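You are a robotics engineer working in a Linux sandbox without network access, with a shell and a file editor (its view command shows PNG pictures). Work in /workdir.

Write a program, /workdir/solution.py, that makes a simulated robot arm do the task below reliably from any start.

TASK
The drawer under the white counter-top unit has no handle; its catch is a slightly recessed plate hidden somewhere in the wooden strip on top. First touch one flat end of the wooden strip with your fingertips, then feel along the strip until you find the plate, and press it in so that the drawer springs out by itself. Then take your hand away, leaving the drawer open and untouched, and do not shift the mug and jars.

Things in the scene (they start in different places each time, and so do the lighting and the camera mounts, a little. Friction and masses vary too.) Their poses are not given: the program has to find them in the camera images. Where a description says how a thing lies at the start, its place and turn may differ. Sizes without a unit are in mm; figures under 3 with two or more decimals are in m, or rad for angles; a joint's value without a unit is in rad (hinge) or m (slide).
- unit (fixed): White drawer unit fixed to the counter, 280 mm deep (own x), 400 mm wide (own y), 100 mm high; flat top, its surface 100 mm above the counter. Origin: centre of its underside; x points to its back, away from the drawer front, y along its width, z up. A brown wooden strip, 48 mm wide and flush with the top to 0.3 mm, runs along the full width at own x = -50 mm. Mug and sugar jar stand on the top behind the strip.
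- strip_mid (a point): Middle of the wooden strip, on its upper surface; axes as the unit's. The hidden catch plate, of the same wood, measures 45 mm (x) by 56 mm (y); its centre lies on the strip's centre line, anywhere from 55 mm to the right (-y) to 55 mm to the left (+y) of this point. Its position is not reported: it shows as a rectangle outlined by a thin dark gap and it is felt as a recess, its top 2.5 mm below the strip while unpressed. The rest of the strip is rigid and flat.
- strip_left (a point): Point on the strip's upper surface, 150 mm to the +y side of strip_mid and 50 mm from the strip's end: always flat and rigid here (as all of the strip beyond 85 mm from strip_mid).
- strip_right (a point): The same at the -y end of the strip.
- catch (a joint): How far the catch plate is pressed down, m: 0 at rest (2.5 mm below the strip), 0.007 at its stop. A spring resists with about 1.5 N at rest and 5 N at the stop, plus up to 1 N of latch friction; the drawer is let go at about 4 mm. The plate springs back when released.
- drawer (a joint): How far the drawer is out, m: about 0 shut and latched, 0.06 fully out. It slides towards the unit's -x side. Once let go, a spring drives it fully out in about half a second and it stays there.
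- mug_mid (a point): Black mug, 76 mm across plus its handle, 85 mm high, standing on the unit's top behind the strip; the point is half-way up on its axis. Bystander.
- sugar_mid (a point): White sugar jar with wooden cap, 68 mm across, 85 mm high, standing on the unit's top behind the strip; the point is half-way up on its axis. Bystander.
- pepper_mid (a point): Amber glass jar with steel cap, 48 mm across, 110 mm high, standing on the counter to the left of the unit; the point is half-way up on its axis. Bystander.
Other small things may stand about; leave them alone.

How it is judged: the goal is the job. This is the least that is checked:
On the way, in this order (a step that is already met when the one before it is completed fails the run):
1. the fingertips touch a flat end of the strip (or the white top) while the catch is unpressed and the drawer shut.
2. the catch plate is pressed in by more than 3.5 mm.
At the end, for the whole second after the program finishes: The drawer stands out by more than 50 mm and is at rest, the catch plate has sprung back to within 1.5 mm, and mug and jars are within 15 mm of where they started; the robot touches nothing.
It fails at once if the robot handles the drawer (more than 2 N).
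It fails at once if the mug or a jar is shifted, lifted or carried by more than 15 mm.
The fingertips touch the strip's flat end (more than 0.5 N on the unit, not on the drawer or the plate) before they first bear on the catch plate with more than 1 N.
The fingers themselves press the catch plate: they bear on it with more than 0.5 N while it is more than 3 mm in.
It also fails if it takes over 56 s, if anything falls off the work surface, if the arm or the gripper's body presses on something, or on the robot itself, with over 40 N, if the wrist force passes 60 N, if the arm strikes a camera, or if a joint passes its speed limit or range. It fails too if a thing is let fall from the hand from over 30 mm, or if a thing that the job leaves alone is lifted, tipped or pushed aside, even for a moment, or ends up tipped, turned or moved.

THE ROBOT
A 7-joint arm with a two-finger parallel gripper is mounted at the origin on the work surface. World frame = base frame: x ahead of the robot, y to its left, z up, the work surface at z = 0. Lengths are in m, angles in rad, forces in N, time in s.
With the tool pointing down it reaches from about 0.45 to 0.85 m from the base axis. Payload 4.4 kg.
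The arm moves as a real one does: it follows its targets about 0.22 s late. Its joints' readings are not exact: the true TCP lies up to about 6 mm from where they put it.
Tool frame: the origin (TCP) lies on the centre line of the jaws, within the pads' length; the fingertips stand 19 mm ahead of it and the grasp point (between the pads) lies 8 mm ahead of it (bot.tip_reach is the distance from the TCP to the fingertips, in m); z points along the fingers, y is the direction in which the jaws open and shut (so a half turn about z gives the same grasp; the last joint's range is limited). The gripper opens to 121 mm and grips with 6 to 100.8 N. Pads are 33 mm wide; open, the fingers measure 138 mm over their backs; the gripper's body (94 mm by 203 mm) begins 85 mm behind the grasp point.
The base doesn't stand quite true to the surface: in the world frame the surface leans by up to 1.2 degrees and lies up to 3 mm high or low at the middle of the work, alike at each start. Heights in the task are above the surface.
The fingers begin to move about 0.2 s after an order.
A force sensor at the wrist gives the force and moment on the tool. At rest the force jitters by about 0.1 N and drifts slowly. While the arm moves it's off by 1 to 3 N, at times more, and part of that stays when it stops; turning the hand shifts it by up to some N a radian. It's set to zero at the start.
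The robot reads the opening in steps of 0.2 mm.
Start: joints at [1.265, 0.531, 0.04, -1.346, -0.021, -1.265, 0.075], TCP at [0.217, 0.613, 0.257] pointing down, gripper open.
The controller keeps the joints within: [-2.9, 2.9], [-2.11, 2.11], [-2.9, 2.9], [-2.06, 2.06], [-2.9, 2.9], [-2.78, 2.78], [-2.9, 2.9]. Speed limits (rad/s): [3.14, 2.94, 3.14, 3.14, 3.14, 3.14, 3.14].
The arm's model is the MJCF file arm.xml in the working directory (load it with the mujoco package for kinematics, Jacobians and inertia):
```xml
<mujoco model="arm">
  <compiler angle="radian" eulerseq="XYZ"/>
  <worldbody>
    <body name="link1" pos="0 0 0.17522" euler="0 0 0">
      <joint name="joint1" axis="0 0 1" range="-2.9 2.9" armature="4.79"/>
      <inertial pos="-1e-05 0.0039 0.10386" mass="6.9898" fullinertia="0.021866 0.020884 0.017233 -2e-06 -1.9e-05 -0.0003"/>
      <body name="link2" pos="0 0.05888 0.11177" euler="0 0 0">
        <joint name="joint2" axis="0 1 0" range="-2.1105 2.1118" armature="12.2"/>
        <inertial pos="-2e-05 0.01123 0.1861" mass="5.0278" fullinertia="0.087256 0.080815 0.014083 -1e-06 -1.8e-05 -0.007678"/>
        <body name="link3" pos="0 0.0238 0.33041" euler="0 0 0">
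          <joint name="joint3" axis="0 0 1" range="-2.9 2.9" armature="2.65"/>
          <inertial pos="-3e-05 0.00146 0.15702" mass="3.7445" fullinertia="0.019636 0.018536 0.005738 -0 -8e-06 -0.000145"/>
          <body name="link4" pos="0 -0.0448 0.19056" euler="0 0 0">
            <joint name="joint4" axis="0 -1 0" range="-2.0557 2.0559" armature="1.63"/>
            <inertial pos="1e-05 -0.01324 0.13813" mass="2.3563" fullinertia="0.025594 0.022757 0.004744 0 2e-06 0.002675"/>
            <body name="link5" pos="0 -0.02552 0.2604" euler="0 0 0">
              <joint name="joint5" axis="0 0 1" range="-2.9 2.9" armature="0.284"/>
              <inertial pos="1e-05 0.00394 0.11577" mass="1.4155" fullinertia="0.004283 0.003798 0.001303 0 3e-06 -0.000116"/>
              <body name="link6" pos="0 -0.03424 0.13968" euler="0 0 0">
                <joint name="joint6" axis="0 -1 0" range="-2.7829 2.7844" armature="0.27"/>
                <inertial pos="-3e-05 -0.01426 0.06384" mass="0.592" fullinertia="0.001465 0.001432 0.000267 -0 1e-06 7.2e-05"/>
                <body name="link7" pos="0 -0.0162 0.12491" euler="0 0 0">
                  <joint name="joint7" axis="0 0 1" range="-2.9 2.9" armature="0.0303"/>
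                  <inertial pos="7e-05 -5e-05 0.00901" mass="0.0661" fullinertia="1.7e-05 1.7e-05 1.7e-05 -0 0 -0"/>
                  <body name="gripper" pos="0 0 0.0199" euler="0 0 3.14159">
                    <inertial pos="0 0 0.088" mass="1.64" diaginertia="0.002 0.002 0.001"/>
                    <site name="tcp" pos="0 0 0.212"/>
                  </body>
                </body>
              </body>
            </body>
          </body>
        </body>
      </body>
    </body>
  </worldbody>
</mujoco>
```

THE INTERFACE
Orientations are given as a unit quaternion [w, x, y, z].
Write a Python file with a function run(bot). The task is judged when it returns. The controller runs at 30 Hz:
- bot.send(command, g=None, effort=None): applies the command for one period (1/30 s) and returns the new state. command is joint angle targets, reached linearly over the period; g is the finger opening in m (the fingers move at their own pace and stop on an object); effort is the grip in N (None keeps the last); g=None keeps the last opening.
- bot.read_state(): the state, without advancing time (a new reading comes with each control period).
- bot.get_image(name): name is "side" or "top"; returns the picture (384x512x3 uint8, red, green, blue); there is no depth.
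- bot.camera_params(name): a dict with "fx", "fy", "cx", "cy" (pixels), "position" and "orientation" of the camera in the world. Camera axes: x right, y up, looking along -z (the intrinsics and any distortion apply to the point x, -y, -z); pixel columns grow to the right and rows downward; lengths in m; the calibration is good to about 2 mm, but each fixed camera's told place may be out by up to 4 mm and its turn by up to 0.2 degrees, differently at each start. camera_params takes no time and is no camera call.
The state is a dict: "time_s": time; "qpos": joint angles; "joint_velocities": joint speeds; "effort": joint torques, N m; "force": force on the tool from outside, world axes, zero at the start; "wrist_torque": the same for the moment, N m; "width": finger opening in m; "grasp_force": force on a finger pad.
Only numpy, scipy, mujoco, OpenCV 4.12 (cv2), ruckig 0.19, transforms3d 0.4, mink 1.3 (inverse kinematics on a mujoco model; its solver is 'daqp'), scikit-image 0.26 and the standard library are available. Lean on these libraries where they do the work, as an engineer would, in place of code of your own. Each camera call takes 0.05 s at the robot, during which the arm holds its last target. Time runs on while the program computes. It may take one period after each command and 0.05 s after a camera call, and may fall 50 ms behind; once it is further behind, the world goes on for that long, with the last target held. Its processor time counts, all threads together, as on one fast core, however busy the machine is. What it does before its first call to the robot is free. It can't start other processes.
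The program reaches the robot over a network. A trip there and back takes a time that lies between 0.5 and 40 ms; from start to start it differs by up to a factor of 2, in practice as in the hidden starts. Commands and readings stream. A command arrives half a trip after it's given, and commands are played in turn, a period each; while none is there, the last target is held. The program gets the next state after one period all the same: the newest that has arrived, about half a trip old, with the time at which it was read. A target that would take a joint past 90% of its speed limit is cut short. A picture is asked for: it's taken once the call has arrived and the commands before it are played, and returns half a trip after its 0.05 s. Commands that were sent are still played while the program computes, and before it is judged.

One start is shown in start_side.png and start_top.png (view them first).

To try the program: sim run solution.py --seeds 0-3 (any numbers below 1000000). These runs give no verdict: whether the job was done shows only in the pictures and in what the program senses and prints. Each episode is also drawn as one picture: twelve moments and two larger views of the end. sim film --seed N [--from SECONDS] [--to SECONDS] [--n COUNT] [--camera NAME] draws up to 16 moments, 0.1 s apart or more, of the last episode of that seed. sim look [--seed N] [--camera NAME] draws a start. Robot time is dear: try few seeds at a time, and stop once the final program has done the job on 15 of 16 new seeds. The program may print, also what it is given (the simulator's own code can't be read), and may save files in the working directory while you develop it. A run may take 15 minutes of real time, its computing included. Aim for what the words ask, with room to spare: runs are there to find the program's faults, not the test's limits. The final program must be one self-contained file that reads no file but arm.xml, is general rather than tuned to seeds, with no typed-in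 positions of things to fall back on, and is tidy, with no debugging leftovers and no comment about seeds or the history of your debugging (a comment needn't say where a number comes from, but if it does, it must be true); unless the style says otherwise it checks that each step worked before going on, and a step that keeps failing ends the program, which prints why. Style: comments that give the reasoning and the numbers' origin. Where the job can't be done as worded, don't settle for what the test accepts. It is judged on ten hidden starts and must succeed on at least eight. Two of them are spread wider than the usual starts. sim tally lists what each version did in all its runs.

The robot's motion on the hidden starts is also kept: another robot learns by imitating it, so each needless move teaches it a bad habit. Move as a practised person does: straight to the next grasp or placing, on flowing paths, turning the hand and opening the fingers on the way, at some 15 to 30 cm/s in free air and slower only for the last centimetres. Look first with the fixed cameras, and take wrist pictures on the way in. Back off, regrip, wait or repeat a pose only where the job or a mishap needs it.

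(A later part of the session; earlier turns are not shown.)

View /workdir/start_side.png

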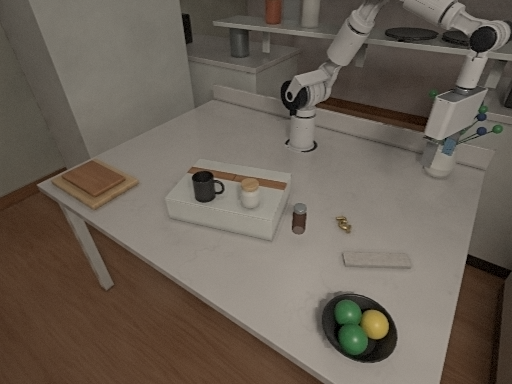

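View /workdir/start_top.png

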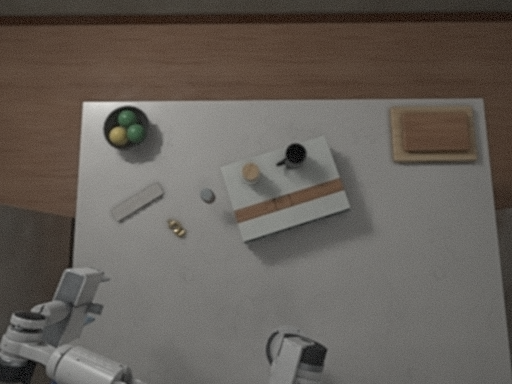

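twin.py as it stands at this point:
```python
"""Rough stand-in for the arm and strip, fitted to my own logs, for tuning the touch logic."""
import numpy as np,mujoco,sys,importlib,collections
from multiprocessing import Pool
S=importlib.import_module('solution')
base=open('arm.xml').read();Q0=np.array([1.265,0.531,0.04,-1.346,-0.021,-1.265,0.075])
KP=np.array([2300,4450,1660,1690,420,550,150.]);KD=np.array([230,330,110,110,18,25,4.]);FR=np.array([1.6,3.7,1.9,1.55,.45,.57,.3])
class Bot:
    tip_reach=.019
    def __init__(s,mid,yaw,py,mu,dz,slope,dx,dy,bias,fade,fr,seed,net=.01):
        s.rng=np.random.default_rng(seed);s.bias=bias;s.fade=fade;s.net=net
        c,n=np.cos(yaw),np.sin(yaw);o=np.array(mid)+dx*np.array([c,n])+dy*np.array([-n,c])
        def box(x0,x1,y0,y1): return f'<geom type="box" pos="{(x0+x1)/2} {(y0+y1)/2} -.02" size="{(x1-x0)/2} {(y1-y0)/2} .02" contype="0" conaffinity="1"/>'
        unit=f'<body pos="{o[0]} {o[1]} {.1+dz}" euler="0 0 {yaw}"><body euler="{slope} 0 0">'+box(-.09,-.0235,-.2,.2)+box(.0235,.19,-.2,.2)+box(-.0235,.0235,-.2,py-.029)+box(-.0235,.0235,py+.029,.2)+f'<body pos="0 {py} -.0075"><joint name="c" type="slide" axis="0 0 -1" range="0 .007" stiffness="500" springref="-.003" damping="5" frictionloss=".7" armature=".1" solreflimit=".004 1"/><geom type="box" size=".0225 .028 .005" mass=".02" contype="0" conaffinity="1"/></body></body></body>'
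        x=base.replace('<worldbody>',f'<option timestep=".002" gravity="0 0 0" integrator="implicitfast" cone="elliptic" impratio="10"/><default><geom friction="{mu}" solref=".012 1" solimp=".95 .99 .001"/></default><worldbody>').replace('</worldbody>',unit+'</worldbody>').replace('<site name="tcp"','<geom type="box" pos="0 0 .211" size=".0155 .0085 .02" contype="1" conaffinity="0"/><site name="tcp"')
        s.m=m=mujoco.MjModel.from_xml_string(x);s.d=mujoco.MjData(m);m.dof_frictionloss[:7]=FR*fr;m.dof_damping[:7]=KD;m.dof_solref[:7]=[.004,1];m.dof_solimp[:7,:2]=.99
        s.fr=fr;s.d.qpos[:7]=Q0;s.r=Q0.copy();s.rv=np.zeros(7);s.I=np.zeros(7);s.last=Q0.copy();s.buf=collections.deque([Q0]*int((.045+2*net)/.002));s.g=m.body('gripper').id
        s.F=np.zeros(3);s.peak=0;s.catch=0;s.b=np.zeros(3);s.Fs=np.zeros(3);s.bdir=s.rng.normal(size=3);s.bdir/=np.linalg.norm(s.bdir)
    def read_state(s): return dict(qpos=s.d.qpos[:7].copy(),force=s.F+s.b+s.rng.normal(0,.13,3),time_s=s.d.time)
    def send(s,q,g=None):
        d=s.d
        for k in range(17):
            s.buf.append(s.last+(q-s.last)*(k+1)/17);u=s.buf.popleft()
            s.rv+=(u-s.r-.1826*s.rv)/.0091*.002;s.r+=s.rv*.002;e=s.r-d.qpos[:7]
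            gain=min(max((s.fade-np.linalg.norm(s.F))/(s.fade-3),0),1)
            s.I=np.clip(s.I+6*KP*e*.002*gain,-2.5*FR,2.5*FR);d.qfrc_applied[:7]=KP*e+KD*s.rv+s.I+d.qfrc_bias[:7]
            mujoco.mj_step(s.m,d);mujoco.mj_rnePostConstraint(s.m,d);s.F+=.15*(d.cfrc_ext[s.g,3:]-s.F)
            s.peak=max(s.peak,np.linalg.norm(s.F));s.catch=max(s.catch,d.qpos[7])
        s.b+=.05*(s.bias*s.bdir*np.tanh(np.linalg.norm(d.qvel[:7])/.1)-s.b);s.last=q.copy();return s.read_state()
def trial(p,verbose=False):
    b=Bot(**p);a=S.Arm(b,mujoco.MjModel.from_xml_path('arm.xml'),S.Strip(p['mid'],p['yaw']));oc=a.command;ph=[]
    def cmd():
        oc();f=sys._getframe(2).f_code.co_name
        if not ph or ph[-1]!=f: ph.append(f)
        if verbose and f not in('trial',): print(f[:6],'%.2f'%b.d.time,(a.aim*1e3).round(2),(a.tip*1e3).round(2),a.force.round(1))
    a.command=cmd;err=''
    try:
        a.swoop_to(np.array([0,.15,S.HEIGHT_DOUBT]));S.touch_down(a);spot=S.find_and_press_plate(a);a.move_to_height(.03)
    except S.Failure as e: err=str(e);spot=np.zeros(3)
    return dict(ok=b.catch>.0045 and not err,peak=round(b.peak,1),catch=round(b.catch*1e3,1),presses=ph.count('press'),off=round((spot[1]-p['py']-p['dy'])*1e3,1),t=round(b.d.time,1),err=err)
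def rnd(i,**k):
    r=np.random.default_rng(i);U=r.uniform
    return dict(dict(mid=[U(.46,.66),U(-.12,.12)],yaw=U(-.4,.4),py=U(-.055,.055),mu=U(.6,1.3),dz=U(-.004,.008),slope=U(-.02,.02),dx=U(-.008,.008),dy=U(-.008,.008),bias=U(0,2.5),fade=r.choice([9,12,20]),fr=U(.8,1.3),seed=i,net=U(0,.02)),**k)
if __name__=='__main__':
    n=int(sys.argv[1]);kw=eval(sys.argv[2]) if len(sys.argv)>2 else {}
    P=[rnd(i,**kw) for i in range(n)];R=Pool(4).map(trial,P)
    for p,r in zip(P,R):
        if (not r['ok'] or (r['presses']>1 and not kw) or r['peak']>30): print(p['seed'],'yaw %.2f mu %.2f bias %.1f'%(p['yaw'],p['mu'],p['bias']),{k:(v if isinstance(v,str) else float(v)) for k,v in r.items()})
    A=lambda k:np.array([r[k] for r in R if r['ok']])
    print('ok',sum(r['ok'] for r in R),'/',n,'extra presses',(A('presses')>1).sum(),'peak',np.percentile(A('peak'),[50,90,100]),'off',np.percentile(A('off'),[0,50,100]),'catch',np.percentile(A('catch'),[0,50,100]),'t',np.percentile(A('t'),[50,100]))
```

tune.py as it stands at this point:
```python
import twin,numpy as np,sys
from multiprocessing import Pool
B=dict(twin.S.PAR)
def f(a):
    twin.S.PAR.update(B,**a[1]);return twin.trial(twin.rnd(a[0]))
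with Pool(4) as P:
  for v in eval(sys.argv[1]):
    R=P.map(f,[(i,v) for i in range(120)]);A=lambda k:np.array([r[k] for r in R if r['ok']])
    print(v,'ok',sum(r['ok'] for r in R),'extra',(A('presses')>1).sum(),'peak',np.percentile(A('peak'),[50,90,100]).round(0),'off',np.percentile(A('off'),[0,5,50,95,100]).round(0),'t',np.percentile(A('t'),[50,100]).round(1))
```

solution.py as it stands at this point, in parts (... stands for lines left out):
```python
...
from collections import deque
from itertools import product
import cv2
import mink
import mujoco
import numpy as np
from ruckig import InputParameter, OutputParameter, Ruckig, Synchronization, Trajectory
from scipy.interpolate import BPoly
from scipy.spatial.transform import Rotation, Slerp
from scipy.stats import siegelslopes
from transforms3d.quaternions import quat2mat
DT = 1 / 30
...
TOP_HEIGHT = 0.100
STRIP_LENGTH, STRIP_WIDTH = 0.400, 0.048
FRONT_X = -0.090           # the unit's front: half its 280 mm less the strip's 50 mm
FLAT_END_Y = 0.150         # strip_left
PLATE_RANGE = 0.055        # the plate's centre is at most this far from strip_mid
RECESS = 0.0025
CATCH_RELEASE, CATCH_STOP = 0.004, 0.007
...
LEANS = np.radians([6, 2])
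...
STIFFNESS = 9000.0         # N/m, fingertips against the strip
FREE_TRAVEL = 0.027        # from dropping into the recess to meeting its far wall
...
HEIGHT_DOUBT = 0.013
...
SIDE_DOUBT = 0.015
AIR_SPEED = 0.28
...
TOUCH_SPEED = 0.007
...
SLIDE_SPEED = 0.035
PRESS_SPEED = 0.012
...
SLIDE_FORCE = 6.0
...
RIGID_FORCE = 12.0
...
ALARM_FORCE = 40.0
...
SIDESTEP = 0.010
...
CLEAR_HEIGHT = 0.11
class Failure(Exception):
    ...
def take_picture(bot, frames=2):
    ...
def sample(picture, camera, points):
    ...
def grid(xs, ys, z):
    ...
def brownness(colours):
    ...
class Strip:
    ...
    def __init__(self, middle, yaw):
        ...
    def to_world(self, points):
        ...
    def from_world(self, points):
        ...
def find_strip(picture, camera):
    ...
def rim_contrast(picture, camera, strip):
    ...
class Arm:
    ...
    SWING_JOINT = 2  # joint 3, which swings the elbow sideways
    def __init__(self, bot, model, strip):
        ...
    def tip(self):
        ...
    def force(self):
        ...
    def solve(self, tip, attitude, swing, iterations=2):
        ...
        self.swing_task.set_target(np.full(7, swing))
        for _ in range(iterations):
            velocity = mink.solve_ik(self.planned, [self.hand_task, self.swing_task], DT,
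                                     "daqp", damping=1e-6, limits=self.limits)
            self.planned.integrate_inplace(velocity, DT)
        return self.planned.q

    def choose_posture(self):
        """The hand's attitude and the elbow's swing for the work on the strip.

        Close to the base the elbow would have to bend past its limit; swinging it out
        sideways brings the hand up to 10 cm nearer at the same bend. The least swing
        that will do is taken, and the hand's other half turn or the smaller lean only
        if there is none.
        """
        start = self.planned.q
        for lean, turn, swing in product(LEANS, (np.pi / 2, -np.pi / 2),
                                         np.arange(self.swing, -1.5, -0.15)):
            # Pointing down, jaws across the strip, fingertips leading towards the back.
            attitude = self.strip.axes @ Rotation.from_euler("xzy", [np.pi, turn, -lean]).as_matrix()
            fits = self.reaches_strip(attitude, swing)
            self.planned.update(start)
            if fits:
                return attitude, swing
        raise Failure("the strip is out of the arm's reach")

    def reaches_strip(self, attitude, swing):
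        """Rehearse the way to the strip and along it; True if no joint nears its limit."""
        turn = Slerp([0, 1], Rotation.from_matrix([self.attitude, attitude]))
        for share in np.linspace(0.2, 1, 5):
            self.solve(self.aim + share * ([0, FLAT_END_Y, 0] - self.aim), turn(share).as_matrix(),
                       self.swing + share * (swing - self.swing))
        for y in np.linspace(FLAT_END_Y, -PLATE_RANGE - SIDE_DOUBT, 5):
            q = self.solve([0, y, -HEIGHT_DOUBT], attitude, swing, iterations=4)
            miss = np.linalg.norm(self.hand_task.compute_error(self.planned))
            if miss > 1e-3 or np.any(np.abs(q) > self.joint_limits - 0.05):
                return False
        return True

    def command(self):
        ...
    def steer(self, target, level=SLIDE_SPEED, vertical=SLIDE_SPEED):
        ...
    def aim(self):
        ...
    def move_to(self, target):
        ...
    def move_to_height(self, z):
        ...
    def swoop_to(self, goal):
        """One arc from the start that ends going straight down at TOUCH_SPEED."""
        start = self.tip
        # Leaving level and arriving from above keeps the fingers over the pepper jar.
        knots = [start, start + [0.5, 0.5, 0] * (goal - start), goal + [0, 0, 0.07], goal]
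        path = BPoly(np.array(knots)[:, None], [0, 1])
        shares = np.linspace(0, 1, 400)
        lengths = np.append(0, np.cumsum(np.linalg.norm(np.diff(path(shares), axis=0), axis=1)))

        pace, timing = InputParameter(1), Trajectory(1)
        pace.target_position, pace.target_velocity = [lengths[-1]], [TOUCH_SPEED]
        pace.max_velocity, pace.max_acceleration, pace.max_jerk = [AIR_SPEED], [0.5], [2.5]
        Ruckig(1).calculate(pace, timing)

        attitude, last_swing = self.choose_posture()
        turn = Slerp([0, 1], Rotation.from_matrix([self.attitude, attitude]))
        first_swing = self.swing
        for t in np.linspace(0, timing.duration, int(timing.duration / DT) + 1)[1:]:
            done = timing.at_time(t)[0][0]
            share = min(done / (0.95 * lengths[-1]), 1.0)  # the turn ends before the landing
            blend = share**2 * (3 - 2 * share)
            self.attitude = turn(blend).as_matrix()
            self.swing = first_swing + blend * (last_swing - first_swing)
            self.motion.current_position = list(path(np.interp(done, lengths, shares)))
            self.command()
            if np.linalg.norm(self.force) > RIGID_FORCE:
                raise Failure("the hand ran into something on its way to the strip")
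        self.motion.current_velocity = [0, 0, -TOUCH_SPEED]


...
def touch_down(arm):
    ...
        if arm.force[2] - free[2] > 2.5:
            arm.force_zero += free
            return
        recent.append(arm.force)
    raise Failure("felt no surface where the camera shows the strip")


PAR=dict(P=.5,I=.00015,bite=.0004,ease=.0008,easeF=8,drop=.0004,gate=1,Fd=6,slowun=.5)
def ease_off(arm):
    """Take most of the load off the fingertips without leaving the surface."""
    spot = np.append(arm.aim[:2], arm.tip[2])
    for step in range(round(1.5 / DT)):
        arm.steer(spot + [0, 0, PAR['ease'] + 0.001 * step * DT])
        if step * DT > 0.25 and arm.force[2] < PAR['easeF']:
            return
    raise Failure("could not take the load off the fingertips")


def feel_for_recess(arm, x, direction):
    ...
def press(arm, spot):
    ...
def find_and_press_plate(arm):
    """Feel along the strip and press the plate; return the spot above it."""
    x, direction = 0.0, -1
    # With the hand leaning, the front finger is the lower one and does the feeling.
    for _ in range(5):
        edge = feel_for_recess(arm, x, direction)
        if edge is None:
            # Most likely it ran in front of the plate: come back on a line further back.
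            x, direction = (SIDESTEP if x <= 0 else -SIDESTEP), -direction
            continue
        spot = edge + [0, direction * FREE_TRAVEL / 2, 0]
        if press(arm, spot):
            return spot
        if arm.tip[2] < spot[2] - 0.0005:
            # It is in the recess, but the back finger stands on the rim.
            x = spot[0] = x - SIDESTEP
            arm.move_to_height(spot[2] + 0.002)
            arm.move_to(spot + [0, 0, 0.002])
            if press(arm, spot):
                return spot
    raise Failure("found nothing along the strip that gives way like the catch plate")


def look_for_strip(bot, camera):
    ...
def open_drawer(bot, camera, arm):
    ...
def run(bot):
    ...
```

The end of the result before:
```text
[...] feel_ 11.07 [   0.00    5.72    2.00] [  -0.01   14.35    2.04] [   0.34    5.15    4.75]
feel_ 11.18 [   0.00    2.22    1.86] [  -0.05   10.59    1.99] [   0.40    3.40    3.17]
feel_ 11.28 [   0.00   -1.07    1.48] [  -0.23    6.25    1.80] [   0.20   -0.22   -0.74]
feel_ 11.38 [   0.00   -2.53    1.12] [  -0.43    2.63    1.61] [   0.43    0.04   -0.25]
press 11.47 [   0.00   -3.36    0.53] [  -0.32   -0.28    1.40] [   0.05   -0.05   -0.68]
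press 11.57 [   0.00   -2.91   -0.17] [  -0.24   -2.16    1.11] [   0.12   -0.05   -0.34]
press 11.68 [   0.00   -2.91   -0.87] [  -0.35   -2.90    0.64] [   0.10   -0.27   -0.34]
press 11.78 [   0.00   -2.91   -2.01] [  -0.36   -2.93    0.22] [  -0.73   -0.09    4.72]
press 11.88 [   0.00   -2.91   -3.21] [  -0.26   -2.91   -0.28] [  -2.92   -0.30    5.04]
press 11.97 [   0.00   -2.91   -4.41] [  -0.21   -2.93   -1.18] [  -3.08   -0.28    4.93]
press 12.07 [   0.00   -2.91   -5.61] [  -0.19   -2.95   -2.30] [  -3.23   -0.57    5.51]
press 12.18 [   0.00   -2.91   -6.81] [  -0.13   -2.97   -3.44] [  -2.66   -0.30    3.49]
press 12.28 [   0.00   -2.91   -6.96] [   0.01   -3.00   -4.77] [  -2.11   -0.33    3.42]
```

```bash
cd /workdir; export OMP_NUM_THREADS=1; python - <<'E'
s=open('twin.py').read()
def rep(a,b):
    global s
    assert s.count(a)==1,a
    s=s.replace(a,b)
rep('friction="{mu}" solref=".012 1" solimp=".95 .99 .001"','condim="1" solref=".006 1" solimp=".95 .95 .001"')
rep("s.fr=fr;","s.fr=fr;s.mu=mu;s.anch=None;s.ft=np.zeros(3);s.Fc=np.zeros(3);s.J=np.zeros((3,8));s.hist=[];")
rep("mujoco.mj_step(s.m,d);mujoco.mj_rnePostConstraint(s.m,d);s.F+=.15*(d.cfrc_ext[s.g,3:]-s.F)",
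"""p=d.site_xpos[0]+.019*d.site_xmat[0][2::3];s.ft=np.zeros(3)
            if s.Fc[2]>0:
                mujoco.mj_jac(s.m,d,s.J,None,p,s.g);lim=s.mu*s.Fc[2];x=(s.anch-p[:2])*5e4;n=np.hypot(*x)
                if n>lim: x*=lim/n;s.anch=p[:2]+x/5e4
                x=x-60*(s.J[:2]@d.qvel);n=np.hypot(*x)
                if n>lim: x*=lim/n
                s.ft[:2]=x;d.qfrc_applied[:7]+=(s.J.T@s.ft)[:7]
            else: s.anch=p[:2].copy()
            mujoco.mj_step(s.m,d);mujoco.mj_rnePostConstraint(s.m,d);s.Fc=d.cfrc_ext[s.g,3:].copy();s.F+=.15*(s.Fc+s.ft-s.F)""")
rep("        if not ph or ph[-1]!=f","        if f=='feel_for_recess': b.hist.append(b.F.copy())\n        if not ph or ph[-1]!=f")
rep("    return dict(ok=","    H=np.array(b.hist+[np.zeros(3)]*20)[:max(len(b.hist)-8,20)];fz=H[:,2]\n    return dict(spk=np.linalg.norm(H,axis=1).max(),rough=np.sqrt(np.mean((fz[12:]-np.median(fz))**2)),lost=np.mean(fz[15:]<.5),ok=")
open('twin.py','w').write(s)
s=open('tune.py').read()
rep("'off',","'spk',np.percentile(A('spk'),[50,90,100]).round(0),'rough',np.percentile(A('rough'),[50,90,100]).round(1),'lost',np.percentile(A('lost'),[50,90,100]).round(2),'off',")
rep("[0,5,50,95,100]","[0,50,95,100]")
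open('tune.py','w').write(s)
E
python -c "
import twin,numpy as np
np.set_printoptions(suppress=True)
print(twin.trial(twin.rnd(0,mid=[.499,.015],yaw=.28,py=-.005,mu=1.0,dz=.0008,slope=-.011,dx=0,dy=0,bias=0,fade=12,fr=1),True))" | awk 'NR>55 && NR%3==0'
python tune.py "[dict(P=p,I=i,bite=b,gate=g,slowun=su) for p in (0,.2,.35) for i in (.00015,.0003) for b in (0,) for g,su in ((0,1),(1,.5))]"
```

```text
touch_ 4.69 [  0.  150.   -0.3] [  0.   149.99   1.46] [ 0.1  0.1 -0. ]
touch_ 4.79 [  0. 150.  -1.] [  0.   149.99   0.76] [-0.1  0.   0.1]
touch_ 4.90 [  0.  150.   -1.7] [  0.12 149.92   0.2 ] [-3.4  1.7 18.9]
ease_o 5.00 [  0.   150.     0.27] [  0.1  149.94   0.21] [-5.   2.8 22.7]
ease_o 5.10 [  0.   150.     1.17] [  0.12 149.94   0.22] [-5.8  2.9 23. ]
ease_o 5.20 [  0.   150.     1.27] [  0.08 149.94   0.22] [-4.3  2.8 14.9]
feel_f 5.30 [  0.   149.96   1.11] [  0.02 149.95   0.22] [-1.3  1.8  2.7]
feel_f 5.41 [  0.   148.5   -0.58] [ -0.01 149.49   0.38] [ 0.2  0.2 -0. ]
feel_f 5.51 [  0.   146.81  -0.67] [ -0.04 149.29   0.5 ] [ 0.  -0.1  0. ]
feel_f 5.61 [  0.   145.02  -0.76] [ -0.01 148.4    0.48] [-0.1  0.   0.2]
feel_f 5.71 [  0.   143.25  -0.85] [  0.11 147.25   0.23] [-0.7  2.4 12.8]
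feel_f 5.81 [  0.   140.8    0.84] [  0.17 147.22   0.27] [-6.9 10.1 31. ]
feel_f 5.92 [  0.   139.28   1.08] [  0.15 147.13   0.31] [-6.2 14.4 26.7]
feel_f 6.02 [  0.   139.38   0.71] [  0.12 146.9    0.35] [-1.7  8.5  7.4]
feel_f 6.12 [  0.   138.07  -0.5 ] [  0.08 141.84   0.58] [ 0.1  0.  -0.1]
feel_f 6.22 [  0.   136.38  -0.6 ] [  0.01 139.13   0.59] [ 0.1 -0.  -0.1]
feel_f 6.32 [  0.   134.6   -0.45] [  0.13 138.17   0.33] [-6.2  7.5 28.2]
feel_f 6.43 [  0.   132.51   1.16] [  0.15 138.02   0.36] [-7.4 11.9 33.1]
feel_f 6.53 [  0.   132.43   1.16] [  0.09 137.95   0.4 ] [-5.  16.4 23.1]
feel_f 6.63 [  0.   132.05   0.43] [  0.09 136.21   0.49] [-0.2  0.5  0.2]
feel_f 6.73 [  0.   130.41  -0.41] [ -0.09 132.34   0.68] [-0.2 -0.2  0. ]
feel_f 6.83 [  0.   128.71  -0.48] [ -0.05 131.03   0.56] [ 0.1  0.  -0.2]
feel_f 6.94 [  0.   127.    -0.32] [  0.09 130.56   0.41] [-6.2  6.  27.6]
feel_f 7.04 [  0.   126.74   1.27] [  0.11 130.43   0.45] [-7.3 12.6 31.9]
feel_f 7.14 [  0.   126.54   1.21] [  0.05 130.41   0.48] [-4.5 14.6 20.8]
feel_f 7.24 [  0.   125.9    0.42] [  0.04 129.21   0.55] [-0.1  0.3  0.3]
feel_f 7.34 [  0.  123.8  -0.3] [ -0.06 126.35   0.71] [0.  0.1 0.1]
feel_f 7.45 [  0.   122.41  -0.38] [ -0.02 125.05   0.61] [-0.   0.1  0.3]
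feel_f 7.55 [  0.   120.59  -0.21] [  0.12 124.42   0.49] [-5.8  6.7 27.2]
feel_f 7.65 [  0.   120.47   1.32] [  0.14 124.28   0.52] [-6.8 13.6 31. ]
feel_f 7.75 [  0.   120.22   1.27] [  0.08 124.26   0.55] [-4.2 15.3 20.5]
feel_f 7.85 [  0.   119.58   0.51] [  0.07 122.54   0.66] [0.  0.3 0.1]
feel_f 7.96 [  0.   117.47  -0.19] [ -0.05 119.85   0.84] [ 0.1 -0.  -0.1]
feel_f 8.06 [  0.   116.03  -0.29] [ -0.02 118.68   0.72] [-0.1 -0.3  0.1]
feel_f 8.16 [  0.   114.22  -0.11] [  0.11 118.02   0.56] [-5.8  7.1 27. ]
feel_f 8.26 [  0.   113.78   1.39] [  0.13 117.87   0.59] [-6.6 13.2 30.8]
feel_f 8.36 [  0.   113.65   1.34] [  0.07 117.84   0.62] [-4.  15.3 20.9]
feel_f 8.47 [  0.   113.01   0.64] [  0.07 116.35   0.73] [0.1 0.3 0.4]
feel_f 8.57 [  0.   110.91  -0.11] [ -0.02 113.41   0.94] [ 0.1 -0.2  0.2]
feel_f 8.67 [  0.   109.44  -0.2 ] [ -0.02 112.14   0.82] [-0.   0.   0.1]
feel_f 8.77 [  0.   107.56  -0.02] [  0.1  111.42   0.63] [-5.6  7.  27.3]
feel_f 8.87 [  0.   106.43   1.46] [  0.11 111.27   0.66] [-6.5 13.2 31. ]
feel_f 8.98 [  0.   106.49   1.47] [  0.06 111.22   0.7 ] [-4.4 16.1 22. ]
feel_f 9.08 [  0.   105.87   1.04] [  0.08 109.83   0.8 ] [-0.1  0.4  0.5]
feel_f 9.18 [  0.   103.82   0.02] [ -0.   106.31   1.09] [-0.  0. -0.]
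feel_f 9.28 [  0.   102.05  -0.09] [ -0.04 104.94   1.01] [-0.1 -0.1 -0. ]
feel_f 9.38 [  0.   100.32  -0.17] [  0.09 103.93   0.7 ] [-4.3  8.1 23.9]
feel_f 9.49 [ 0.   99.39  1.55] [  0.09 103.84   0.74] [-6.6 12.6 31.4]
feel_f 9.59 [ 0.   99.42  1.78] [  0.06 103.79   0.78] [-5.4 16.1 26.7]
feel_f 9.69 [ 0.   99.03  1.27] [  0.02 103.59   0.8 ] [-0.9  6.3  5.3]
feel_f 9.79 [ 0.   97.22  0.14] [ 0.03 99.81  1.13] [ 0.2 -0.1 -0. ]
feel_f 9.89 [ 0.   95.71  0.03] [-0.03 98.18  1.15] [ 0.  -0.1  0.1]
feel_f 10.00 [ 0.   93.94 -0.05] [-0.02 96.95  0.77] [0.1 0.4 9.8]
feel_f 10.10 [ 0.   91.69  1.47] [ 0.08 96.81  0.81] [-6.2 10.6 29.8]
feel_f 10.20 [ 0.   90.88  1.79] [ 0.06 96.71  0.84] [-5.3 15.6 26.6]
feel_f 10.30 [ 0.   90.85  1.43] [ 0.02 96.65  0.88] [-3.  17.8 18.1]
feel_f 10.40 [ 0.   89.64  0.82] [ 0.06 93.42  1.13] [-0.2 -0.1  0.1]
feel_f 10.51 [ 0.   87.48  0.23] [-0.09 90.28  1.37] [-0.  -0.2  0.1]
feel_f 10.61 [ 0.   86.18  0.14] [-0.13 88.84  1.07] [ 0.1  0.  -0.1]
feel_f 10.71 [ 0.   84.35  0.33] [-0.05 88.22  0.89] [-5.6  6.9 24.4]
feel_f 10.81 [ 0.   83.86  1.74] [-0.03 88.1   0.92] [-6.2 13.6 30. ]
feel_f 10.91 [ 0.   83.74  1.84] [-0.07 88.06  0.95] [-4.5 15.7 22.8]
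feel_f 11.02 [ 0.   83.2   1.44] [-0.11 87.87  0.97] [-1.1  7.7  6.7]
feel_f 11.12 [ 0.   80.82  0.42] [-0.05 84.15  1.31] [ 0.  -0.2  0.1]
feel_f 11.22 [ 0.   79.05  0.32] [-0.13 82.34  1.34] [-0.  -0.2  0.3]
feel_f 11.32 [ 0.   77.52  0.24] [-0.2  80.75  0.94] [0.1 0.5 9.8]
feel_f 11.42 [ 0.   75.31  1.57] [-0.11 80.62  0.99] [-5.3 11.4 24.5]
feel_f 11.53 [ 0.   74.54  1.88] [-0.11 80.52  1.03] [-5.4 16.  25.3]
feel_f 11.63 [ 0.   74.5   1.83] [-0.14 80.47  1.06] [-4.1 18.9 20.3]
feel_f 11.73 [ 0.   73.86  1.17] [ 0.1  77.51  1.32] [-0.1  0.3  0.3]
feel_f 11.83 [ 0.   71.75  0.56] [-0.07 73.97  1.64] [0.1 0.2 0.1]
feel_f 11.93 [ 0.   70.12  0.47] [-0.19 72.76  1.39] [-0.1 -0.1  0.1]
feel_f 12.04 [ 0.   68.25  0.59] [-0.17 71.98  1.05] [-5.1  7.7 20.8]
feel_f 12.14 [ 0.   66.06  1.61] [-0.17 71.86  1.09] [-5.4 11.8 22.9]
feel_f 12.24 [ 0.   65.93  1.96] [-0.17 71.78  1.13] [-5.1 16.  23.9]
feel_f 12.34 [ 0.   65.68  1.98] [-0.19 71.73  1.16] [-4.1 19.  20.6]
feel_f 12.44 [ 0.   65.04  1.44] [ 0.15 68.75  1.44] [0.1 0.2 0.2]
feel_f 12.55 [ 0.   62.93  0.74] [-0.04 65.21  1.77] [ 0.2 -0.   0. ]
feel_f 12.65 [ 0.   61.25  0.64] [-0.23 63.98  1.55] [ 0.1 -0.1  0.2]
feel_f 12.75 [ 0.   59.43  0.55] [-0.23 63.01  1.15] [-3.9  7.3 16.5]
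feel_f 12.85 [ 0.   57.65  1.6 ] [-0.26 62.96  1.19] [-4.8 10.8 19.9]
feel_f 12.95 [ 0.   57.31  1.99] [-0.25 62.88  1.23] [-5.3 15.2 21.8]
feel_f 13.06 [ 0.   57.14  2.05] [-0.27 62.83  1.25] [-4.5 18.  19.6]
feel_f 13.16 [ 0.   56.48  1.8 ] [ 0.08 60.75  1.44] [0.1 0.2 0.4]
feel_f 13.26 [ 0.   54.59  0.92] [-0.04 56.84  1.8 ] [-0.1 -0.1 -0.1]
feel_f 13.36 [ 0.   52.81  0.81] [-0.31 55.52  1.63] [ 0.   0.1 -0.1]
feel_f 13.46 [ 0.   51.05  0.74] [-0.39 54.48  1.24] [-3.3  5.8 12.5]
feel_f 13.57 [ 0.   48.34  1.46] [-0.42 54.45  1.28] [-4.7 10.  15.3]
feel_f 13.67 [ 0.   45.68  1.88] [-0.41 54.35  1.32] [-5.  14.8 17.5]
feel_f 13.77 [ 0.   44.63  1.71] [-0.03 51.96  1.39] [0.  0.2 0.1]
feel_f 13.87 [ 0.   42.37  0.94] [-0.02 46.81  1.43] [ 0.2 -0.1  0.2]
feel_f 13.97 [ 0.   41.11  0.87] [ 0.04 44.21  1.39] [ 0.1 -0.1 -0. ]
feel_f 14.08 [ 0.   38.96  1.26] [ 0.09 43.53  1.39] [-2.1  7.8  9.8]
feel_f 14.18 [ 0.   35.56  1.62] [ 0.1  43.48  1.43] [-2.8 12.2 12.7]
feel_f 14.28 [ 0.   32.26  1.33] [ 0.27 41.4   1.45] [-0.5  5.2  4.9]
feel_f 14.38 [ 0.   28.76  1.14] [ 0.3  37.51  1.44] [-0.2  4.   4.3]
feel_f 14.48 [ 0.   25.26  1.2 ] [ 0.45 33.75  1.43] [-0.1  4.7  4.7]
feel_f 14.59 [ 0.   21.76  1.32] [ 0.48 30.65  1.43] [0.3 6.9 6.8]
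feel_f 14.69 [ 0.   18.26  1.36] [ 0.49 27.36  1.43] [0.1 6.7 6.6]
feel_f 14.79 [ 0.   14.76  1.35] [ 0.44 23.81  1.43] [0.2 6.4 6.5]
feel_f 14.89 [ 0.   11.26  1.34] [ 0.36 20.34  1.43] [0.2 6.8 6.9]
feel_f 14.99 [0.   7.76 1.36] [ 0.3  16.93  1.43] [0.2 7.  6.8]
feel_f 15.10 [0.   4.26 1.39] [ 0.25 13.48  1.42] [0.2 7.2 7. ]
feel_f 15.20 [0.   0.76 1.42] [ 0.2  10.02  1.42] [0.3 7.2 7.1]
feel_f 15.30 [ 0.   -2.7   1.23] [-0.03  5.89  1.27] [ 0.2 -0.1  0.2]
feel_f 15.40 [ 0.   -4.57  0.61] [-0.38  1.35  1.09] [ 0.  -0.2  0. ]
feel_f 15.50 [ 0.   -6.11  0.49] [-0.33 -1.8   1.05] [ 0.1  0.2 -0. ]
press 15.61 [ 0.   -7.59  0.08] [-0.18 -3.81  0.86] [-0.  -0.2  0. ]
press 15.71 [ 0.   -6.71 -0.62] [-0.1  -5.39  0.65] [ 0.2 -0.1  0.3]
press 15.81 [ 0.   -4.78 -1.32] [-0.12 -6.58  0.29] [ 0.1 -0.2 -0.1]
press 15.91 [ 0.   -4.64 -2.3 ] [-0.23 -6.54 -0.2 ] [ 0.1  0.  -0.1]
press 16.01 [ 0.   -4.64 -3.5 ] [ 0.34 -6.08 -0.61] [-0.7 -0.7  1.3]
press 16.12 [ 0.   -4.64 -4.7 ] [ 0.4  -5.91 -1.4 ] [-0.7 -2.2  2.6]
press 16.22 [ 0.   -4.64 -5.9 ] [ 0.43 -5.62 -2.55] [-0.  -3.3  3.3]
press 16.32 [ 0.   -4.64 -7.1 ] [ 0.43 -5.46 -3.8 ] [-0.1 -3.7  3.8]
press 16.42 [ 0.   -4.64 -7.58] [ 0.43 -5.39 -5.01] [ 0.3 -4.4  4.5]
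press 16.52 [ 0.   -4.64 -7.58] [ 0.42 -5.34 -6.13] [ 0.6 -4.7  4.8]
move_t 16.63 [ 0.   -4.64 -4.33] [ 0.41 -5.32 -6.85] [ 0.7 -5.   5.2]
move_t 16.73 [ 0.   -4.64  6.87] [ 0.39 -5.24 -7.01] [ 0.9 -4.5  4.7]
move_t 16.83 [ 0.   -4.64 21.7 ] [-0.41 -4.53 -5.42] [ 2.5 -2.   3.3]
move_t 16.93 [ 0.   -4.64 29.21] [-1.71 -3.46  2.24] [ 0.1 -0.3  0.1]
move_t 17.03 [ 0.   -4.64 30.  ] [-0.83 -3.4  14.41] [ 0.1  0.  -0.1]
move_t 17.14 [ 0.   -4.64 30.  ] [ 0.71 -3.81 24.09] [-0.1  0.1 -0. ]
move_t 17.24 [ 0.   -4.64 30.  ] [ 0.69 -4.03 27.87] [-0.2  0.   0. ]
{'P': 0, 'I': 0.00015, 'bite': 0, 'gate': 0, 'slowun': 1} ok 112 extra 3 peak [20. 26. 39.] spk [11. 19. 39.] rough [2.1 3.8 6.4] lost [0.02 0.14 0.4 ] off [-1.  0.  2. 31.] t [11.6 19.3]
{'P': 0, 'I': 0.00015, 'bite': 0, 'gate': 1, 'slowun': 0.5} ok 112 extra 1 peak [20. 31. 39.] spk [11. 30. 39.] rough [2.  4.  7.9] lost [0.02 0.16 0.34] off [-1. -0.  1. 16.] t [12.  18.5]
{'P': 0, 'I': 0.0003, 'bite': 0, 'gate': 0, 'slowun': 1} ok 106 extra 0 peak [20. 26. 40.] spk [11. 23. 39.] rough [1.6 3.7 6.5] lost [0.   0.11 0.27] off [-1.  0.  1. 31.] t [11.5 13.9]
{'P': 0, 'I': 0.0003, 'bite': 0, 'gate': 1, 'slowun': 0.5} ok 110 extra 0 peak [20. 34. 38.] spk [11. 34. 38.] rough [1.6 5.2 9.3] lost [0.   0.13 0.31] off [-1.  0.  1. 13.] t [12.  14.6]
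{'P': 0.2, 'I': 0.00015, 'bite': 0, 'gate': 0, 'slowun': 1} ok 114 extra 0 peak [20. 26. 37.] spk [10. 21. 37.] rough [1.7 3.3 5.2] lost [0.   0.08 0.24] off [-1.  0.  1. 31.] t [11.5 14. ]
{'P': 0.2, 'I': 0.00015, 'bite': 0, 'gate': 1, 'slowun': 0.5} ok 119 extra 0 peak [21. 31. 37.] spk [11. 31. 37.] rough [ 1.7  5.8 11. ] lost [0.   0.15 0.38] off [-1.  0.  1.  7.] t [12.  16.2]
{'P': 0.2, 'I': 0.0003, 'bite': 0, 'gate': 0, 'slowun': 1} ok 111 extra 0 peak [20. 30. 40.] spk [11. 29. 39.] rough [1.3 3.4 7.2] lost [0.   0.07 0.24] off [-1.  0.  1. 11.] t [11.5 13.9]
{'P': 0.2, 'I': 0.0003, 'bite': 0, 'gate': 1, 'slowun': 0.5} ok 119 extra 0 peak [21. 32. 39.] spk [11. 32. 39.] rough [ 1.4  6.4 13.3] lost [0.   0.18 0.41] off [-1.  0.  1.  7.] t [11.9 16.5]
{'P': 0.35, 'I': 0.00015, 'bite': 0, 'gate': 0, 'slowun': 1} ok 114 extra 0 peak [20. 29. 37.] spk [10. 27. 37.] rough [1.4 3.2 5.6] lost [0.   0.07 0.26] off [-1.  0.  1. 12.] t [11.5 13.9]
{'P': 0.35, 'I': 0.00015, 'bite': 0, 'gate': 1, 'slowun': 0.5} ok 120 extra 0 peak [21. 30. 39.] spk [10. 29. 39.] rough [ 1.5  5.8 10.5] lost [0.   0.17 0.4 ] off [-1.  0.  1. 11.] t [11.9 17.5]
{'P': 0.35, 'I': 0.0003, 'bite': 0, 'gate': 0, 'slowun': 1} ok 113 extra 0 peak [20. 32. 40.] spk [11. 32. 39.] rough [1.2 4.4 6.6] lost [0.   0.07 0.2 ] off [-1.  0.  1.  6.] t [11.5 13.9]
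{'P': 0.35, 'I': 0.0003, 'bite': 0, 'gate': 1, 'slowun': 0.5} ok 120 extra 0 peak [21. 30. 39.] spk [11. 30. 38.] rough [ 1.2  6.3 10.6] lost [0.   0.19 0.42] off [-1.  0.  1.  8.] t [11.9 17.7]
```

```bash
cd /workdir; export OMP_NUM_THREADS=1; cat > comp.py <<'E'
import twin,numpy as np,mujoco
from scipy.spatial.transform import Rotation as Ro
S=twin.S;m=mujoco.MjModel.from_xml_path('arm.xml');d=mujoco.MjData(m)
for mid,yaw in(([.499,.015],.28),([.6,-.02],-.29),([.62,-.1],.07),([.445,-.02],-.29),([.6,.1],.4),([.47,0],.2)):
  for trail in (0,6,12,18):
    b=twin.Bot(**twin.rnd(0,mid=mid,yaw=yaw));a=S.Arm(b,m,S.Strip(mid,yaw));att,sw=a.choose_posture()
    att=a.strip.axes@Ro.from_euler('x',trail,degrees=True).as_matrix()@a.strip.axes.T@att
    a.reaches_strip(att,sw);o=[]
    for y in(.15,.05,-.05):
        d.qpos[:]=a.solve([0,y,0],att,sw,10);mujoco.mj_forward(m,d);J=np.zeros((3,7));mujoco.mj_jac(m,d,J,None,d.site_xpos[0]+.019*att[:,2],m.nbody-1)
        C=a.strip.axes.T@J@np.diag(1/twin.KP)@J.T@a.strip.axes*1e3;o.append('Czz %.3f Czy %6.3f Cyy %.2f q4 %.2f'%(C[2,2],C[2,1],C[1,1],d.qpos[3]))
    print(mid,yaw,trail,(a.strip.axes.T@att[:,2]).round(2),' | '.join(o))
E
python comp.py
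```

```text
[0.499, 0.015] 0.28 0 [ 0.1   0.   -0.99] Czz 0.110 Czy -0.033 Cyy 0.42 q4 -1.98 | Czz 0.110 Czy -0.065 Cyy 0.43 q4 -1.96 | Czz 0.118 Czy -0.094 Cyy 0.48 q4 -1.89
[0.499, 0.015] 0.28 6 [ 0.1   0.1  -0.99] Czz 0.106 Czy -0.025 Cyy 0.45 q4 -1.96 | Czz 0.105 Czy -0.050 Cyy 0.48 q4 -1.92 | Czz 0.111 Czy -0.071 Cyy 0.53 q4 -1.84
[0.499, 0.015] 0.28 12 [ 0.1   0.21 -0.97] Czz 0.103 Czy -0.007 Cyy 0.48 q4 -1.94 | Czz 0.102 Czy -0.025 Cyy 0.52 q4 -1.89 | Czz 0.108 Czy -0.040 Cyy 0.55 q4 -1.79
[0.499, 0.015] 0.28 18 [ 0.1   0.31 -0.95] Czz 0.105 Czy  0.020 Cyy 0.50 q4 -1.92 | Czz 0.105 Czy  0.007 Cyy 0.53 q4 -1.85 | Czz 0.112 Czy -0.005 Cyy 0.55 q4 -1.74
[0.6, -0.02] -0.29 0 [ 0.1  -0.   -0.99] Czz 0.182 Czy  0.042 Cyy 0.62 q4 -1.62 | Czz 0.164 Czy  0.024 Cyy 0.58 q4 -1.74 | Czz 0.153 Czy  0.001 Cyy 0.53 q4 -1.81
[0.6, -0.02] -0.29 6 [ 0.1   0.1  -0.99] Czz 0.184 Czy  0.064 Cyy 0.59 q4 -1.66 | Czz 0.165 Czy  0.038 Cyy 0.55 q4 -1.76 | Czz 0.151 Czy  0.010 Cyy 0.52 q4 -1.81
[0.6, -0.02] -0.29 12 [ 0.1   0.21 -0.97] Czz 0.186 Czy  0.076 Cyy 0.56 q4 -1.69 | Czz 0.164 Czy  0.047 Cyy 0.53 q4 -1.77 | Czz 0.148 Czy  0.020 Cyy 0.52 q4 -1.80
[0.6, -0.02] -0.29 18 [ 0.1   0.31 -0.95] Czz 0.186 Czy  0.083 Cyy 0.53 q4 -1.72 | Czz 0.162 Czy  0.057 Cyy 0.53 q4 -1.78 | Czz 0.145 Czy  0.036 Cyy 0.54 q4 -1.80
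[0.62, -0.1] 0.07 0 [ 0.1  -0.   -0.99] Czz 0.162 Czy -0.031 Cyy 0.55 q4 -1.75 | Czz 0.164 Czy -0.060 Cyy 0.56 q4 -1.73 | Czz 0.173 Czy -0.088 Cyy 0.58 q4 -1.66
[0.62, -0.1] 0.07 6 [ 0.1   0.1  -0.99] Czz 0.157 Czy -0.020 Cyy 0.56 q4 -1.73 | Czz 0.157 Czy -0.045 Cyy 0.58 q4 -1.69 | Czz 0.163 Czy -0.066 Cyy 0.62 q4 -1.60
[0.62, -0.1] 0.07 12 [ 0.1   0.21 -0.97] Czz 0.152 Czy -0.002 Cyy 0.58 q4 -1.71 | Czz 0.151 Czy -0.021 Cyy 0.61 q4 -1.65 | Czz 0.158 Czy -0.036 Cyy 0.64 q4 -1.55
[0.62, -0.1] 0.07 18 [ 0.1   0.31 -0.95] Czz 0.151 Czy  0.023 Cyy 0.60 q4 -1.69 | Czz 0.151 Czy  0.010 Cyy 0.63 q4 -1.61 | Czz 0.158 Czy -0.001 Cyy 0.65 q4 -1.49
[0.445, -0.02] -0.29 0 [ 0.1  -0.   -0.99] Czz 0.128 Czy -0.027 Cyy 0.50 q4 -1.80 | Czz 0.108 Czy -0.042 Cyy 0.46 q4 -1.91 | Czz 0.096 Czy -0.061 Cyy 0.45 q4 -1.97
[0.445, -0.02] -0.29 6 [ 0.1   0.1  -0.99] Czz 0.120 Czy -0.004 Cyy 0.50 q4 -1.84 | Czz 0.101 Czy -0.020 Cyy 0.48 q4 -1.93 | Czz 0.089 Czy -0.038 Cyy 0.47 q4 -1.97
[0.445, -0.02] -0.29 12 [ 0.1   0.21 -0.97] Czz 0.117 Czy  0.021 Cyy 0.50 q4 -1.88 | Czz 0.098 Czy  0.006 Cyy 0.48 q4 -1.95 | Czz 0.088 Czy -0.009 Cyy 0.48 q4 -1.97
[0.445, -0.02] -0.29 18 [ 0.1   0.31 -0.95] Czz 0.120 Czy  0.049 Cyy 0.50 q4 -1.92 | Czz 0.103 Czy  0.035 Cyy 0.48 q4 -1.97 | Czz 0.093 Czy  0.021 Cyy 0.47 q4 -1.97
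[0.6, 0.1] 0.4 0 [ 0.1   0.   -0.99] Czz 0.154 Czy -0.028 Cyy 0.53 q4 -1.81 | Czz 0.156 Czy -0.057 Cyy 0.53 q4 -1.78 | Czz 0.164 Czy -0.086 Cyy 0.56 q4 -1.71
[0.6, 0.1] 0.4 6 [ 0.1   0.1  -0.99] Czz 0.149 Czy -0.018 Cyy 0.54 q4 -1.79 | Czz 0.148 Czy -0.044 Cyy 0.56 q4 -1.74 | Czz 0.155 Czy -0.066 Cyy 0.59 q4 -1.66
[0.6, 0.1] 0.4 12 [ 0.1   0.21 -0.97] Czz 0.144 Czy -0.002 Cyy 0.56 q4 -1.76 | Czz 0.143 Czy -0.021 Cyy 0.59 q4 -1.71 | Czz 0.149 Czy -0.037 Cyy 0.62 q4 -1.60
[0.6, 0.1] 0.4 18 [ 0.1   0.31 -0.95] Czz 0.143 Czy  0.022 Cyy 0.58 q4 -1.74 | Czz 0.143 Czy  0.009 Cyy 0.61 q4 -1.67 | Czz 0.150 Czy -0.001 Cyy 0.63 q4 -1.55
[0.47, 0] 0.2 0 [ 0.1  -0.   -0.99] Czz 0.101 Czy -0.044 Cyy 0.43 q4 -1.96 | Czz 0.099 Czy -0.071 Cyy 0.45 q4 -1.96 | Czz 0.105 Czy -0.096 Cyy 0.49 q4 -1.90
[0.47, 0] 0.2 6 [ 0.1   0.1  -0.99] Czz 0.097 Czy -0.029 Cyy 0.46 q4 -1.95 | Czz 0.094 Czy -0.051 Cyy 0.49 q4 -1.93 | Czz 0.099 Czy -0.069 Cyy 0.52 q4 -1.86
[0.47, 0] 0.2 12 [ 0.1   0.21 -0.97] Czz 0.095 Czy -0.006 Cyy 0.49 q4 -1.95 | Czz 0.093 Czy -0.022 Cyy 0.51 q4 -1.91 | Czz 0.098 Czy -0.037 Cyy 0.53 q4 -1.82
[0.47, 0] 0.2 18 [ 0.1   0.31 -0.95] Czz 0.099 Czy  0.023 Cyy 0.50 q4 -1.94 | Czz 0.097 Czy  0.009 Cyy 0.51 q4 -1.88 | Czz 0.103 Czy -0.003 Cyy 0.52 q4 -1.77
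```

```bash
cd /workdir; export OMP_NUM_THREADS=1; python - <<'E'
s=open('solution.py').read()
def rep(a,b):
    global s
    assert s.count(a)==1,a
    s=s.replace(a,b)
rep("def choose_posture(self):","def choose_posture(self, side):")
rep("self.reaches_strip(attitude, swing)","self.reaches_strip(side, attitude, swing)")
rep("def reaches_strip(self, attitude","def reaches_strip(self, side, attitude")
rep("share * ([0, FLAT_END_Y, 0]","share * ([0, side * FLAT_END_Y, 0]")
rep("for y in np.linspace(FLAT_END_Y, -PLATE_RANGE - SIDE_DOUBT, 5)","for y in side * np.linspace(FLAT_END_Y, -PLATE_RANGE - SIDE_DOUBT, 5)")
rep("self.choose_posture()","self.choose_posture(np.sign(goal[1]))")
rep("x, direction = 0.0, -1","x, direction = 0.0, -np.sign(arm.aim[1])")
rep("slowun=.5)","slowun=.5,th=-9,wait=.25)")
rep("step * DT > 0.25","step * DT > PAR['wait']")
open('solution.py','w').write(s)
s=open('twin.py').read()
rep("np.array([0,.15,S.HEIGHT","np.array([0,.15 if p['yaw']-np.arctan2(p['mid'][1],p['mid'][0])<S.PAR['th'] else -.15,S.HEIGHT")
open('twin.py','w').write(s)
E
python tune.py "[dict(th=th,P=p,I=i,bite=b,gate=0,slowun=su) for th in (-9,-.2,0) for p in (.15,.35) for i in (.00015,.0003) for b in (.0003,) for su in (1,.6)]"
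```

```text
{'th': -9, 'P': 0.15, 'I': 0.00015, 'bite': 0.0003, 'gate': 0, 'slowun': 1} ok 120 extra 0 peak [21. 26. 33.] spk [11. 14. 20.] rough [1.1 2.1 3.6] lost [0.   0.   0.07] off [-6. -0.  1.  1.] t [12.2 15.1]
{'th': -9, 'P': 0.15, 'I': 0.00015, 'bite': 0.0003, 'gate': 0, 'slowun': 0.6} ok 120 extra 0 peak [21. 26. 33.] spk [11. 14. 20.] rough [1.1 2.1 3.6] lost [0.   0.   0.07] off [-5. -0.  0.  1.] t [12.2 15.2]
{'th': -9, 'P': 0.15, 'I': 0.0003, 'bite': 0.0003, 'gate': 0, 'slowun': 1} ok 120 extra 0 peak [21. 26. 33.] spk [11. 14. 19.] rough [1.  1.9 3.8] lost [0.   0.   0.09] off [-3. -0.  0.  1.] t [12.2 15.1]
{'th': -9, 'P': 0.15, 'I': 0.0003, 'bite': 0.0003, 'gate': 0, 'slowun': 0.6} ok 120 extra 0 peak [21. 26. 33.] spk [11. 15. 18.] rough [1.  1.9 3.8] lost [0.   0.   0.13] off [-4. -0.  0.  1.] t [12.2 15.1]
{'th': -9, 'P': 0.35, 'I': 0.00015, 'bite': 0.0003, 'gate': 0, 'slowun': 1} ok 120 extra 0 peak [21. 26. 33.] spk [11. 13. 19.] rough [0.9 1.8 3.1] lost [0.   0.   0.07] off [-5. -0.  0.  1.] t [12.2 15.1]
{'th': -9, 'P': 0.35, 'I': 0.00015, 'bite': 0.0003, 'gate': 0, 'slowun': 0.6} ok 120 extra 0 peak [21. 26. 33.] spk [11. 13. 19.] rough [0.9 1.8 3.3] lost [0.   0.   0.06] off [-4. -0.  0.  1.] t [12.2 15.1]
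{'th': -9, 'P': 0.35, 'I': 0.0003, 'bite': 0.0003, 'gate': 0, 'slowun': 1} ok 120 extra 0 peak [21. 26. 33.] spk [11. 14. 19.] rough [0.8 1.7 3.6] lost [0.  0.  0.1] off [-3. -0.  0.  1.] t [12.1 15.1]
{'th': -9, 'P': 0.35, 'I': 0.0003, 'bite': 0.0003, 'gate': 0, 'slowun': 0.6} ok 120 extra 0 peak [21. 26. 33.] spk [11. 14. 19.] rough [0.8 1.7 3.7] lost [0.  0.  0.1] off [-1. -0.  0.  1.] t [12.2 15.1]
{'th': -0.2, 'P': 0.15, 'I': 0.00015, 'bite': 0.0003, 'gate': 0, 'slowun': 1} ok 120 extra 0 peak [19. 24. 33.] spk [10. 12. 15.] rough [0.9 1.4 2.6] lost [0.   0.   0.07] off [-6.  0.  1.  1.] t [12.  15.1]
{'th': -0.2, 'P': 0.15, 'I': 0.00015, 'bite': 0.0003, 'gate': 0, 'slowun': 0.6} ok 120 extra 0 peak [19. 24. 33.] spk [10. 12. 15.] rough [0.9 1.3 2.6] lost [0.   0.   0.07] off [-5. -0.  1.  1.] t [12.1 15.2]
{'th': -0.2, 'P': 0.15, 'I': 0.0003, 'bite': 0.0003, 'gate': 0, 'slowun': 1} ok 120 extra 0 peak [19. 24. 33.] spk [10. 13. 15.] rough [0.8 1.4 2.2] lost [0.   0.   0.03] off [-3. -0.  0.  1.] t [12.  15.1]
{'th': -0.2, 'P': 0.15, 'I': 0.0003, 'bite': 0.0003, 'gate': 0, 'slowun': 0.6} ok 120 extra 0 peak [19. 24. 33.] spk [10. 13. 15.] rough [0.8 1.4 2.1] lost [0.   0.   0.04] off [-4.  0.  0.  1.] t [12.1 15.1]
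{'th': -0.2, 'P': 0.35, 'I': 0.00015, 'bite': 0.0003, 'gate': 0, 'slowun': 1} ok 120 extra 0 peak [19. 24. 33.] spk [10. 12. 15.] rough [0.7 1.1 2.3] lost [0.   0.   0.07] off [-5.  0.  0.  1.] t [12.1 15.1]
{'th': -0.2, 'P': 0.35, 'I': 0.00015, 'bite': 0.0003, 'gate': 0, 'slowun': 0.6} ok 120 extra 0 peak [19. 24. 33.] spk [10. 12. 15.] rough [0.7 1.1 2.3] lost [0.   0.   0.06] off [-4. -0.  1.  1.] t [12.1 15.1]
{'th': -0.2, 'P': 0.35, 'I': 0.0003, 'bite': 0.0003, 'gate': 0, 'slowun': 1} ok 120 extra 0 peak [19. 24. 33.] spk [10. 12. 14.] rough [0.7 1.2 1.9] lost [0.   0.   0.03] off [-3. -0.  0.  1.] t [12.  15.1]
{'th': -0.2, 'P': 0.35, 'I': 0.0003, 'bite': 0.0003, 'gate': 0, 'slowun': 0.6} ok 120 extra 0 peak [19. 24. 33.] spk [10. 12. 17.] rough [0.7 1.2 1.9] lost [0.   0.   0.03] off [-1. -0.  0.  1.] t [12.1 15.1]
{'th': 0, 'P': 0.15, 'I': 0.00015, 'bite': 0.0003, 'gate': 0, 'slowun': 1} ok 120 extra 0 peak [19. 24. 27.] spk [10. 12. 24.] rough [0.9 1.3 2.6] lost [0.   0.   0.09] off [-6.  0.  1.  3.] t [11.9 14.8]
{'th': 0, 'P': 0.15, 'I': 0.00015, 'bite': 0.0003, 'gate': 0, 'slowun': 0.6} ok 120 extra 0 peak [19. 24. 27.] spk [10. 12. 24.] rough [0.9 1.2 2.6] lost [0.   0.   0.08] off [-5. -0.  1.  4.] t [11.9 14.9]
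{'th': 0, 'P': 0.15, 'I': 0.0003, 'bite': 0.0003, 'gate': 0, 'slowun': 1} ok 120 extra 0 peak [19. 24. 27.] spk [10. 12. 26.] rough [0.8 1.4 2.6] lost [0.   0.   0.06] off [-3.  0.  0.  4.] t [11.9 14.8]
{'th': 0, 'P': 0.15, 'I': 0.0003, 'bite': 0.0003, 'gate': 0, 'slowun': 0.6} ok 120 extra 0 peak [19. 24. 27.] spk [10. 12. 24.] rough [0.8 1.4 2.6] lost [0.   0.   0.06] off [-4. -0.  1.  4.] t [11.9 14.9]
{'th': 0, 'P': 0.35, 'I': 0.00015, 'bite': 0.0003, 'gate': 0, 'slowun': 1} ok 120 extra 0 peak [19. 24. 28.] spk [10. 11. 28.] rough [0.7 1.  2.8] lost [0.   0.   0.07] off [-5.  0.  1.  4.] t [11.9 14.8]
{'th': 0, 'P': 0.35, 'I': 0.00015, 'bite': 0.0003, 'gate': 0, 'slowun': 0.6} ok 120 extra 0 peak [19. 24. 27.] spk [10. 11. 24.] rough [0.7 1.  2.8] lost [0.   0.   0.06] off [-4.  0.  1.  4.] t [11.9 14.9]
{'th': 0, 'P': 0.35, 'I': 0.0003, 'bite': 0.0003, 'gate': 0, 'slowun': 1} ok 120 extra 0 peak [19. 24. 27.] spk [10. 12. 26.] rough [0.7 1.1 2.7] lost [0.   0.   0.04] off [-3.  0.  0.  4.] t [11.9 14.8]
{'th': 0, 'P': 0.35, 'I': 0.0003, 'bite': 0.0003, 'gate': 0, 'slowun': 0.6} ok 120 extra 0 peak [19. 24. 27.] spk [10. 12. 24.] rough [0.6 1.  2.7] lost [0.   0.   0.06] off [-1.  0.  1.  4.] t [11.9 14.9]
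```

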